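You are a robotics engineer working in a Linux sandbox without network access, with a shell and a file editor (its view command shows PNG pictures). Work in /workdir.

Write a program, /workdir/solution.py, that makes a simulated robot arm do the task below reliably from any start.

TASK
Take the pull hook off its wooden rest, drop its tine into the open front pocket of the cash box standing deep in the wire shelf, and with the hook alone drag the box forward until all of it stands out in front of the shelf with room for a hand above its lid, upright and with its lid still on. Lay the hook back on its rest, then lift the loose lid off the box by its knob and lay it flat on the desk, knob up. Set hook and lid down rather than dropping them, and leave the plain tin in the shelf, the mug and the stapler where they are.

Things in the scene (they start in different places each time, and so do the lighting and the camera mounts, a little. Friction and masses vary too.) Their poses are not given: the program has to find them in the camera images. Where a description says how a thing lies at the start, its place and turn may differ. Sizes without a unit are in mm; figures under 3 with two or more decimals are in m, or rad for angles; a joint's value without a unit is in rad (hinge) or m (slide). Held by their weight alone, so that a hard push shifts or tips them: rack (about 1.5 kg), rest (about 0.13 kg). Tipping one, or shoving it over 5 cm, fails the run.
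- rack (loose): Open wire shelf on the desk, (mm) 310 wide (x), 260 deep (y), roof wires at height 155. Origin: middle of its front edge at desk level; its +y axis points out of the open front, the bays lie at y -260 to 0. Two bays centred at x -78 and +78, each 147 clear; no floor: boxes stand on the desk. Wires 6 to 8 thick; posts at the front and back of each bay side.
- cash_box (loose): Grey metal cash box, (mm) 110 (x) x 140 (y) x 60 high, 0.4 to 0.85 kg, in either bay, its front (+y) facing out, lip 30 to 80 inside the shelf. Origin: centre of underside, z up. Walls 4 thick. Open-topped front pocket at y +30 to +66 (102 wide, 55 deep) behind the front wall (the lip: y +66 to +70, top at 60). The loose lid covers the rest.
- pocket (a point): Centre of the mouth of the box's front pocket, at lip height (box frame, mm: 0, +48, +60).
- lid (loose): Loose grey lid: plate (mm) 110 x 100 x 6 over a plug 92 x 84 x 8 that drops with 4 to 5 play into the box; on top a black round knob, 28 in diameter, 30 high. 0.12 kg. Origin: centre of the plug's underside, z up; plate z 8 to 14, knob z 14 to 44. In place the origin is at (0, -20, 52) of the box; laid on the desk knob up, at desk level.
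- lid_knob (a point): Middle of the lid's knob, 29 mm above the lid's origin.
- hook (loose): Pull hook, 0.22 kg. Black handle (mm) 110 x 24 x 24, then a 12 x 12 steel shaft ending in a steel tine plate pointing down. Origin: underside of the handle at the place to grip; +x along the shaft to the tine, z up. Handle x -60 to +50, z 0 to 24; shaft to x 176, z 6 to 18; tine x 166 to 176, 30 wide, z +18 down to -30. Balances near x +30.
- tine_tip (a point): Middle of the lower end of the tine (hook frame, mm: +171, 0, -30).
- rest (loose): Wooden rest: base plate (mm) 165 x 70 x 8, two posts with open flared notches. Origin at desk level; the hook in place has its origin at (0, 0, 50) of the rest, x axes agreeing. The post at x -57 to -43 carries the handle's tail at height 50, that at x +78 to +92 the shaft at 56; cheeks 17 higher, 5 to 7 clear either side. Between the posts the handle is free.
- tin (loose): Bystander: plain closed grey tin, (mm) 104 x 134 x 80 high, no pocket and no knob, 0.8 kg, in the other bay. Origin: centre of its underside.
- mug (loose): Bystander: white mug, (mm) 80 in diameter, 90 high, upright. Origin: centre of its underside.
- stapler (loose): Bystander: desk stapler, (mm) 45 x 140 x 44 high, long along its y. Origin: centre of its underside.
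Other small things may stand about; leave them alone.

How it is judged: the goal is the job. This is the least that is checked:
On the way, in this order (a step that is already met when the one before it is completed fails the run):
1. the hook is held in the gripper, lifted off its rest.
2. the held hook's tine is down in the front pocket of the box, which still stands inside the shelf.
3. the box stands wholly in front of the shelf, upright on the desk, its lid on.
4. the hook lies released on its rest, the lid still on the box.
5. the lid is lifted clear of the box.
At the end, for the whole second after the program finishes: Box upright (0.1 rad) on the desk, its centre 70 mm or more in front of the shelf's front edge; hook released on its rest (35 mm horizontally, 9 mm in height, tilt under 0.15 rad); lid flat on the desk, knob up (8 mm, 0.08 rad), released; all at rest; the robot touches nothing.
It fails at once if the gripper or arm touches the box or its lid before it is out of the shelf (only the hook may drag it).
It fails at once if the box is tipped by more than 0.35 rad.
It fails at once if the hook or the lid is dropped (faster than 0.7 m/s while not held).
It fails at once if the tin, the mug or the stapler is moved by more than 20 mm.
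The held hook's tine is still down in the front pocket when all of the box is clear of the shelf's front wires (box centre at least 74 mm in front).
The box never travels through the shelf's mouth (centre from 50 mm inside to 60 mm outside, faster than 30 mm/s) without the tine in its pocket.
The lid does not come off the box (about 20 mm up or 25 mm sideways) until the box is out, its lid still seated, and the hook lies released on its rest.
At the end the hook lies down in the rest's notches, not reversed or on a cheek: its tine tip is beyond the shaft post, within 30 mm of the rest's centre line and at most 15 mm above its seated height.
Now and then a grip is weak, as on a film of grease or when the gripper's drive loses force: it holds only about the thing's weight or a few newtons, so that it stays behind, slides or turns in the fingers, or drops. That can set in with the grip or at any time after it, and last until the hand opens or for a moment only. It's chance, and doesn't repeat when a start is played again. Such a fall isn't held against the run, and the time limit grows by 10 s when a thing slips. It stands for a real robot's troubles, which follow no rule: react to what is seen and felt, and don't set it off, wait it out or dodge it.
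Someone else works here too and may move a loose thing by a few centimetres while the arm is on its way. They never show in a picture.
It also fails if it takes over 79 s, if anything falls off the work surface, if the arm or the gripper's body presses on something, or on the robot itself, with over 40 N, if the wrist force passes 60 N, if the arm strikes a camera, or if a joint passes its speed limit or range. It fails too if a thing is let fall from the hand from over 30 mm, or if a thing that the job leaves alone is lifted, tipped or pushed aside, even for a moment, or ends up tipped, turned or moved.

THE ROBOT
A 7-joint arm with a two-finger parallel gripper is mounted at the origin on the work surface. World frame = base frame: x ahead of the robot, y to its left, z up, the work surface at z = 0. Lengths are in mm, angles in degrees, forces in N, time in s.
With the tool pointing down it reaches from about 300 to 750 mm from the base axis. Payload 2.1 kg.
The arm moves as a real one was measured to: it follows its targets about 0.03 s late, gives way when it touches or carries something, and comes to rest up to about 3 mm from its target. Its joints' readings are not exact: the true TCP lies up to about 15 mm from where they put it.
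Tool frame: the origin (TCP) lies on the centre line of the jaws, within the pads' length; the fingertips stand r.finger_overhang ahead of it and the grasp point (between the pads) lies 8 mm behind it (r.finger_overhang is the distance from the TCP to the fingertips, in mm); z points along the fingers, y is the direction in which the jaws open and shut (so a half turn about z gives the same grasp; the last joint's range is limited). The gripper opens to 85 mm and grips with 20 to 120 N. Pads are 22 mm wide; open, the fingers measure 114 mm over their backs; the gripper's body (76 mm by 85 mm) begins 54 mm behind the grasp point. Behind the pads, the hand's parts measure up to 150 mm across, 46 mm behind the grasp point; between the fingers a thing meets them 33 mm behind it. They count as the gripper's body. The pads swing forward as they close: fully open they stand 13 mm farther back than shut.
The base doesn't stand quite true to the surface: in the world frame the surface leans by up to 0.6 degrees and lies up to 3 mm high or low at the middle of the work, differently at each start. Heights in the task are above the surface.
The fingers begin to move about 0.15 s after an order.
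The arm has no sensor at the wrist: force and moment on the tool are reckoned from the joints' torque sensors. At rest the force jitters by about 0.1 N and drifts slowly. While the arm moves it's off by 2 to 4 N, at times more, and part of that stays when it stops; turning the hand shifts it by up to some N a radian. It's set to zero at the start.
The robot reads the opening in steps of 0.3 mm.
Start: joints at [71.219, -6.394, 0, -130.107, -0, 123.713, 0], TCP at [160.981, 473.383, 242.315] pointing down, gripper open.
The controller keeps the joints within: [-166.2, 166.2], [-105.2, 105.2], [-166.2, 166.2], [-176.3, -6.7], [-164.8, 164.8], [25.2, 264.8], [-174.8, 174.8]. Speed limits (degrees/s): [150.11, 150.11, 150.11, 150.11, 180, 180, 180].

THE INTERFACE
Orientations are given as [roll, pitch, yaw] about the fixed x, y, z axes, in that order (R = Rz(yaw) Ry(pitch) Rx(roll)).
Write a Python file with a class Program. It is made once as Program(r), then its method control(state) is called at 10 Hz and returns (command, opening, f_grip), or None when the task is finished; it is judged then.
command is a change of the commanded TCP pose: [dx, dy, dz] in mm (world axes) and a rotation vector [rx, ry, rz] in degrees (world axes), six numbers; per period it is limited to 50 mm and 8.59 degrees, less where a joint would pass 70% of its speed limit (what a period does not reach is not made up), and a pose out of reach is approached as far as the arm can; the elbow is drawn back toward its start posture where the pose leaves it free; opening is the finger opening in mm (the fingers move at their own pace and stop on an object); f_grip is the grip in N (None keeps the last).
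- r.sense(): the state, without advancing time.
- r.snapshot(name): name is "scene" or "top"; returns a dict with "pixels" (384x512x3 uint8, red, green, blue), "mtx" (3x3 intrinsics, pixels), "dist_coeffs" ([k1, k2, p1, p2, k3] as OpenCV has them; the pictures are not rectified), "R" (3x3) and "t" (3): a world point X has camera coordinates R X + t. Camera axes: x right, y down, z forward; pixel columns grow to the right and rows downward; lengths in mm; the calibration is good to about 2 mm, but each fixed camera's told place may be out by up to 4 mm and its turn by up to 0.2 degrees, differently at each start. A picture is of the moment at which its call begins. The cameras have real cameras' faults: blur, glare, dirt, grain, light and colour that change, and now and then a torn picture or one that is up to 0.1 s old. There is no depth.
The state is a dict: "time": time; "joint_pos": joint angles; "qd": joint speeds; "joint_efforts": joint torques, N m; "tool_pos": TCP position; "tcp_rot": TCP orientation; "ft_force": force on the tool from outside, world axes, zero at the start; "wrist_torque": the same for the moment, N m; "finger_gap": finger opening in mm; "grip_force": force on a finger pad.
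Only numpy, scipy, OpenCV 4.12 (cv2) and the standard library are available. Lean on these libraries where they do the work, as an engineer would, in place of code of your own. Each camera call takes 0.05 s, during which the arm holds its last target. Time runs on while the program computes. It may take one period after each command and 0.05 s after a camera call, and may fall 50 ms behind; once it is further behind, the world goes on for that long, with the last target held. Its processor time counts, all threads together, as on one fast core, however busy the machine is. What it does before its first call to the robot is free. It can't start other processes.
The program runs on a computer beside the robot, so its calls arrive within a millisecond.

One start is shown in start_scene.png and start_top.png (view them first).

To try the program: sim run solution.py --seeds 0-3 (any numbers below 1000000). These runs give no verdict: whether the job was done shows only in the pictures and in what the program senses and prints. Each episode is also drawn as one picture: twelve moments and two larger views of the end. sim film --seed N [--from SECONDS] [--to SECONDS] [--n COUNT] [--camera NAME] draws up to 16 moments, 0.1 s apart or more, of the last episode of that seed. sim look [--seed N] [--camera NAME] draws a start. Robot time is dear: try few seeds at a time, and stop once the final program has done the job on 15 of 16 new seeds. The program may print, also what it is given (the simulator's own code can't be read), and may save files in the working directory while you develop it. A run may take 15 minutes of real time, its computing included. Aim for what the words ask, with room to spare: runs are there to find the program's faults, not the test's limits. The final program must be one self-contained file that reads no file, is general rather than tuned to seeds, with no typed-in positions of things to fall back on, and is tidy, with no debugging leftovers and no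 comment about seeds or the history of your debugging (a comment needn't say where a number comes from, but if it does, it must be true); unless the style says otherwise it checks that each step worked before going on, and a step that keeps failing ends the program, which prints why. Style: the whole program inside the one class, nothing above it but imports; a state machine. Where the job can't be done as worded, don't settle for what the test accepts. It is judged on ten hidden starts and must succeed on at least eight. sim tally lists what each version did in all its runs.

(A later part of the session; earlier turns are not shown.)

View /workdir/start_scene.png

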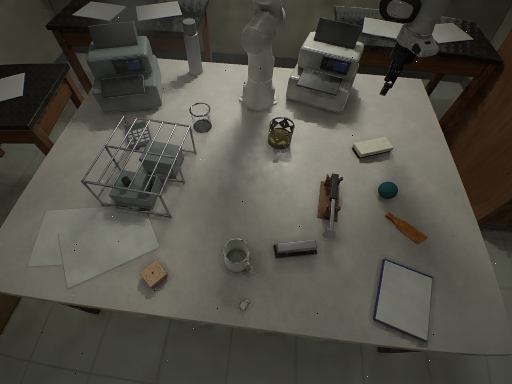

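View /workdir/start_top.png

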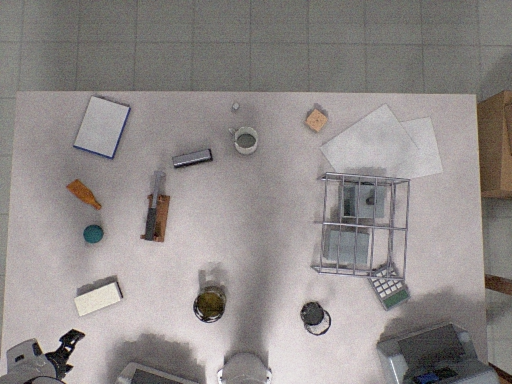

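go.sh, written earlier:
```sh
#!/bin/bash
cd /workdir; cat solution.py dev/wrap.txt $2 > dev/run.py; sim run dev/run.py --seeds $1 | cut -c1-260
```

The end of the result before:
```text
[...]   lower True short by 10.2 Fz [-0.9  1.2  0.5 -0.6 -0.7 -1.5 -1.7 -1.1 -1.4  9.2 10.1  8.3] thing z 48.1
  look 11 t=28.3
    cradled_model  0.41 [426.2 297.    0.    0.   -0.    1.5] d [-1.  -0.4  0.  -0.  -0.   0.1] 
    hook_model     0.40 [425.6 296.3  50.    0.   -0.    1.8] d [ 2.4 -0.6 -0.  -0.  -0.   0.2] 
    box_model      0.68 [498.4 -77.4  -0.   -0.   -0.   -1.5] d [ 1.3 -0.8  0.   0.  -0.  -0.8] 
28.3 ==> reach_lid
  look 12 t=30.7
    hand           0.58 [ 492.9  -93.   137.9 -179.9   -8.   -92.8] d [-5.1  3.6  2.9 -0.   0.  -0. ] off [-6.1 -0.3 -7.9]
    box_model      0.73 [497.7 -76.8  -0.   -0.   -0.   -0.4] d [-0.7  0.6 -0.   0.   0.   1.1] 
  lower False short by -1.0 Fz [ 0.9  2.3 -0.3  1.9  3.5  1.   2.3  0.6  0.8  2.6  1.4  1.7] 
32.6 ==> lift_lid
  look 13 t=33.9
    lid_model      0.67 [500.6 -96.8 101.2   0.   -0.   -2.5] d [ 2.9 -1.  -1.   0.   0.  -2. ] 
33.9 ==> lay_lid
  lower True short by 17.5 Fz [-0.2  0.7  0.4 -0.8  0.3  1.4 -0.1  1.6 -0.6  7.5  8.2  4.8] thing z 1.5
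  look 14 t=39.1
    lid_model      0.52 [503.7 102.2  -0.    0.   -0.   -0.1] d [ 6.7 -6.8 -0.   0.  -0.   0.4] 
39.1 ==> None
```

View /workdir/pics/film_60_5.png

```bash
cd /workdir; mkdir -p data/old; mv data/run_* data/old; dev/go.sh 0-3
```

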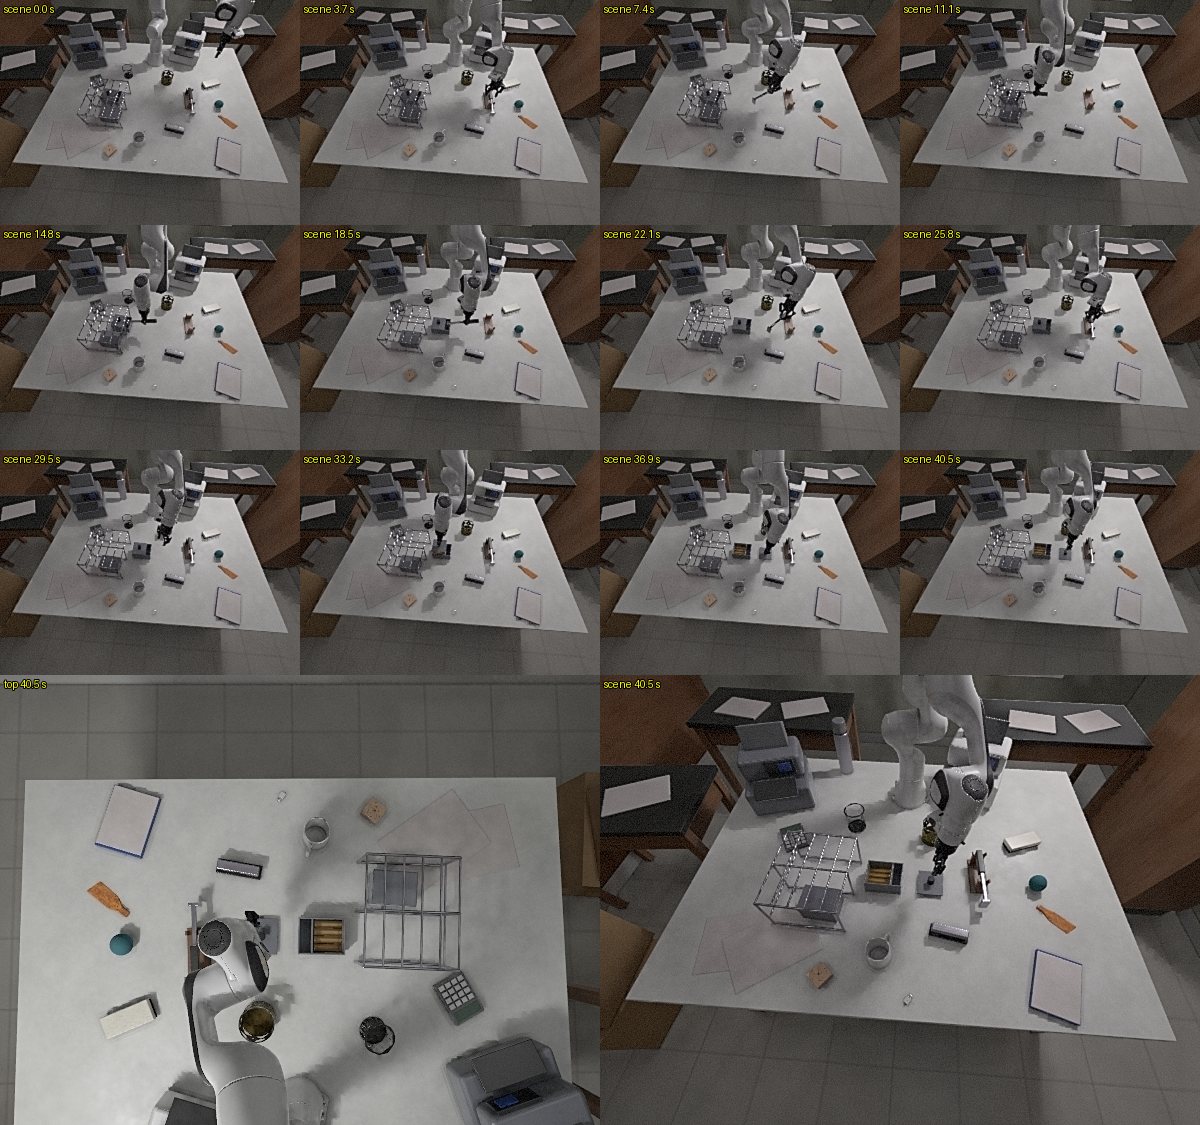

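```text
seed 0: ran (39.74 s, 2.14 s of it while the program computed)
  peaks (forces smoothed over 0.04 s; joint_speed as a share of its limit): {'wrist_N': 10.59, 'joint_speed': 0.29}
  printed:
    Done
    log 7568_460 t=38.1 min grip 97
seed 1: ran (41.73 s, 2.12 s of it while the program computed)
  peaks (forces smoothed over 0.04 s; joint_speed as a share of its limit): {'wrist_N': 12.53, 'joint_speed': 0.3}
  printed:
    Done
    log 7569_423 t=40.1 min grip 98
seed 2: ran (40.58 s, 2.08 s of it while the program computed)
  peaks (forces smoothed over 0.04 s; joint_speed as a share of its limit): {'wrist_N': 9.59, 'joint_speed': 0.35}
  printed:
    Done
    log 7570_515 t=38.9 min grip 98
seed 3: ran (15.96 s, 1.06 s of it while the program computed)
  peaks (forces smoothed over 0.04 s; joint_speed as a share of its limit): {'wrist_N': 3.46, 'joint_speed': 0.29}
  printed:
    5.6 raise_hook: the hook fell from the fingers
    8.9 seek_hook: the hook is not to be seen
    10.8 seek_hook: the hook is not to be seen
    12.7 seek_hook: the hook is not to be seen
    14.6 Stopping, seek_hook keeps failing: the hook is not to be seen
    log 7573_481 t=14.2 min grip 0
seed 0 drawn, picture: /workdir/pics/film_64_0.png
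seed 1 drawn, picture: /workdir/pics/film_64_1.png
seed 2 drawn, picture: /workdir/pics/film_64_2.png
seed 3 drawn, picture: /workdir/pics/film_64_3.png
4 run
```

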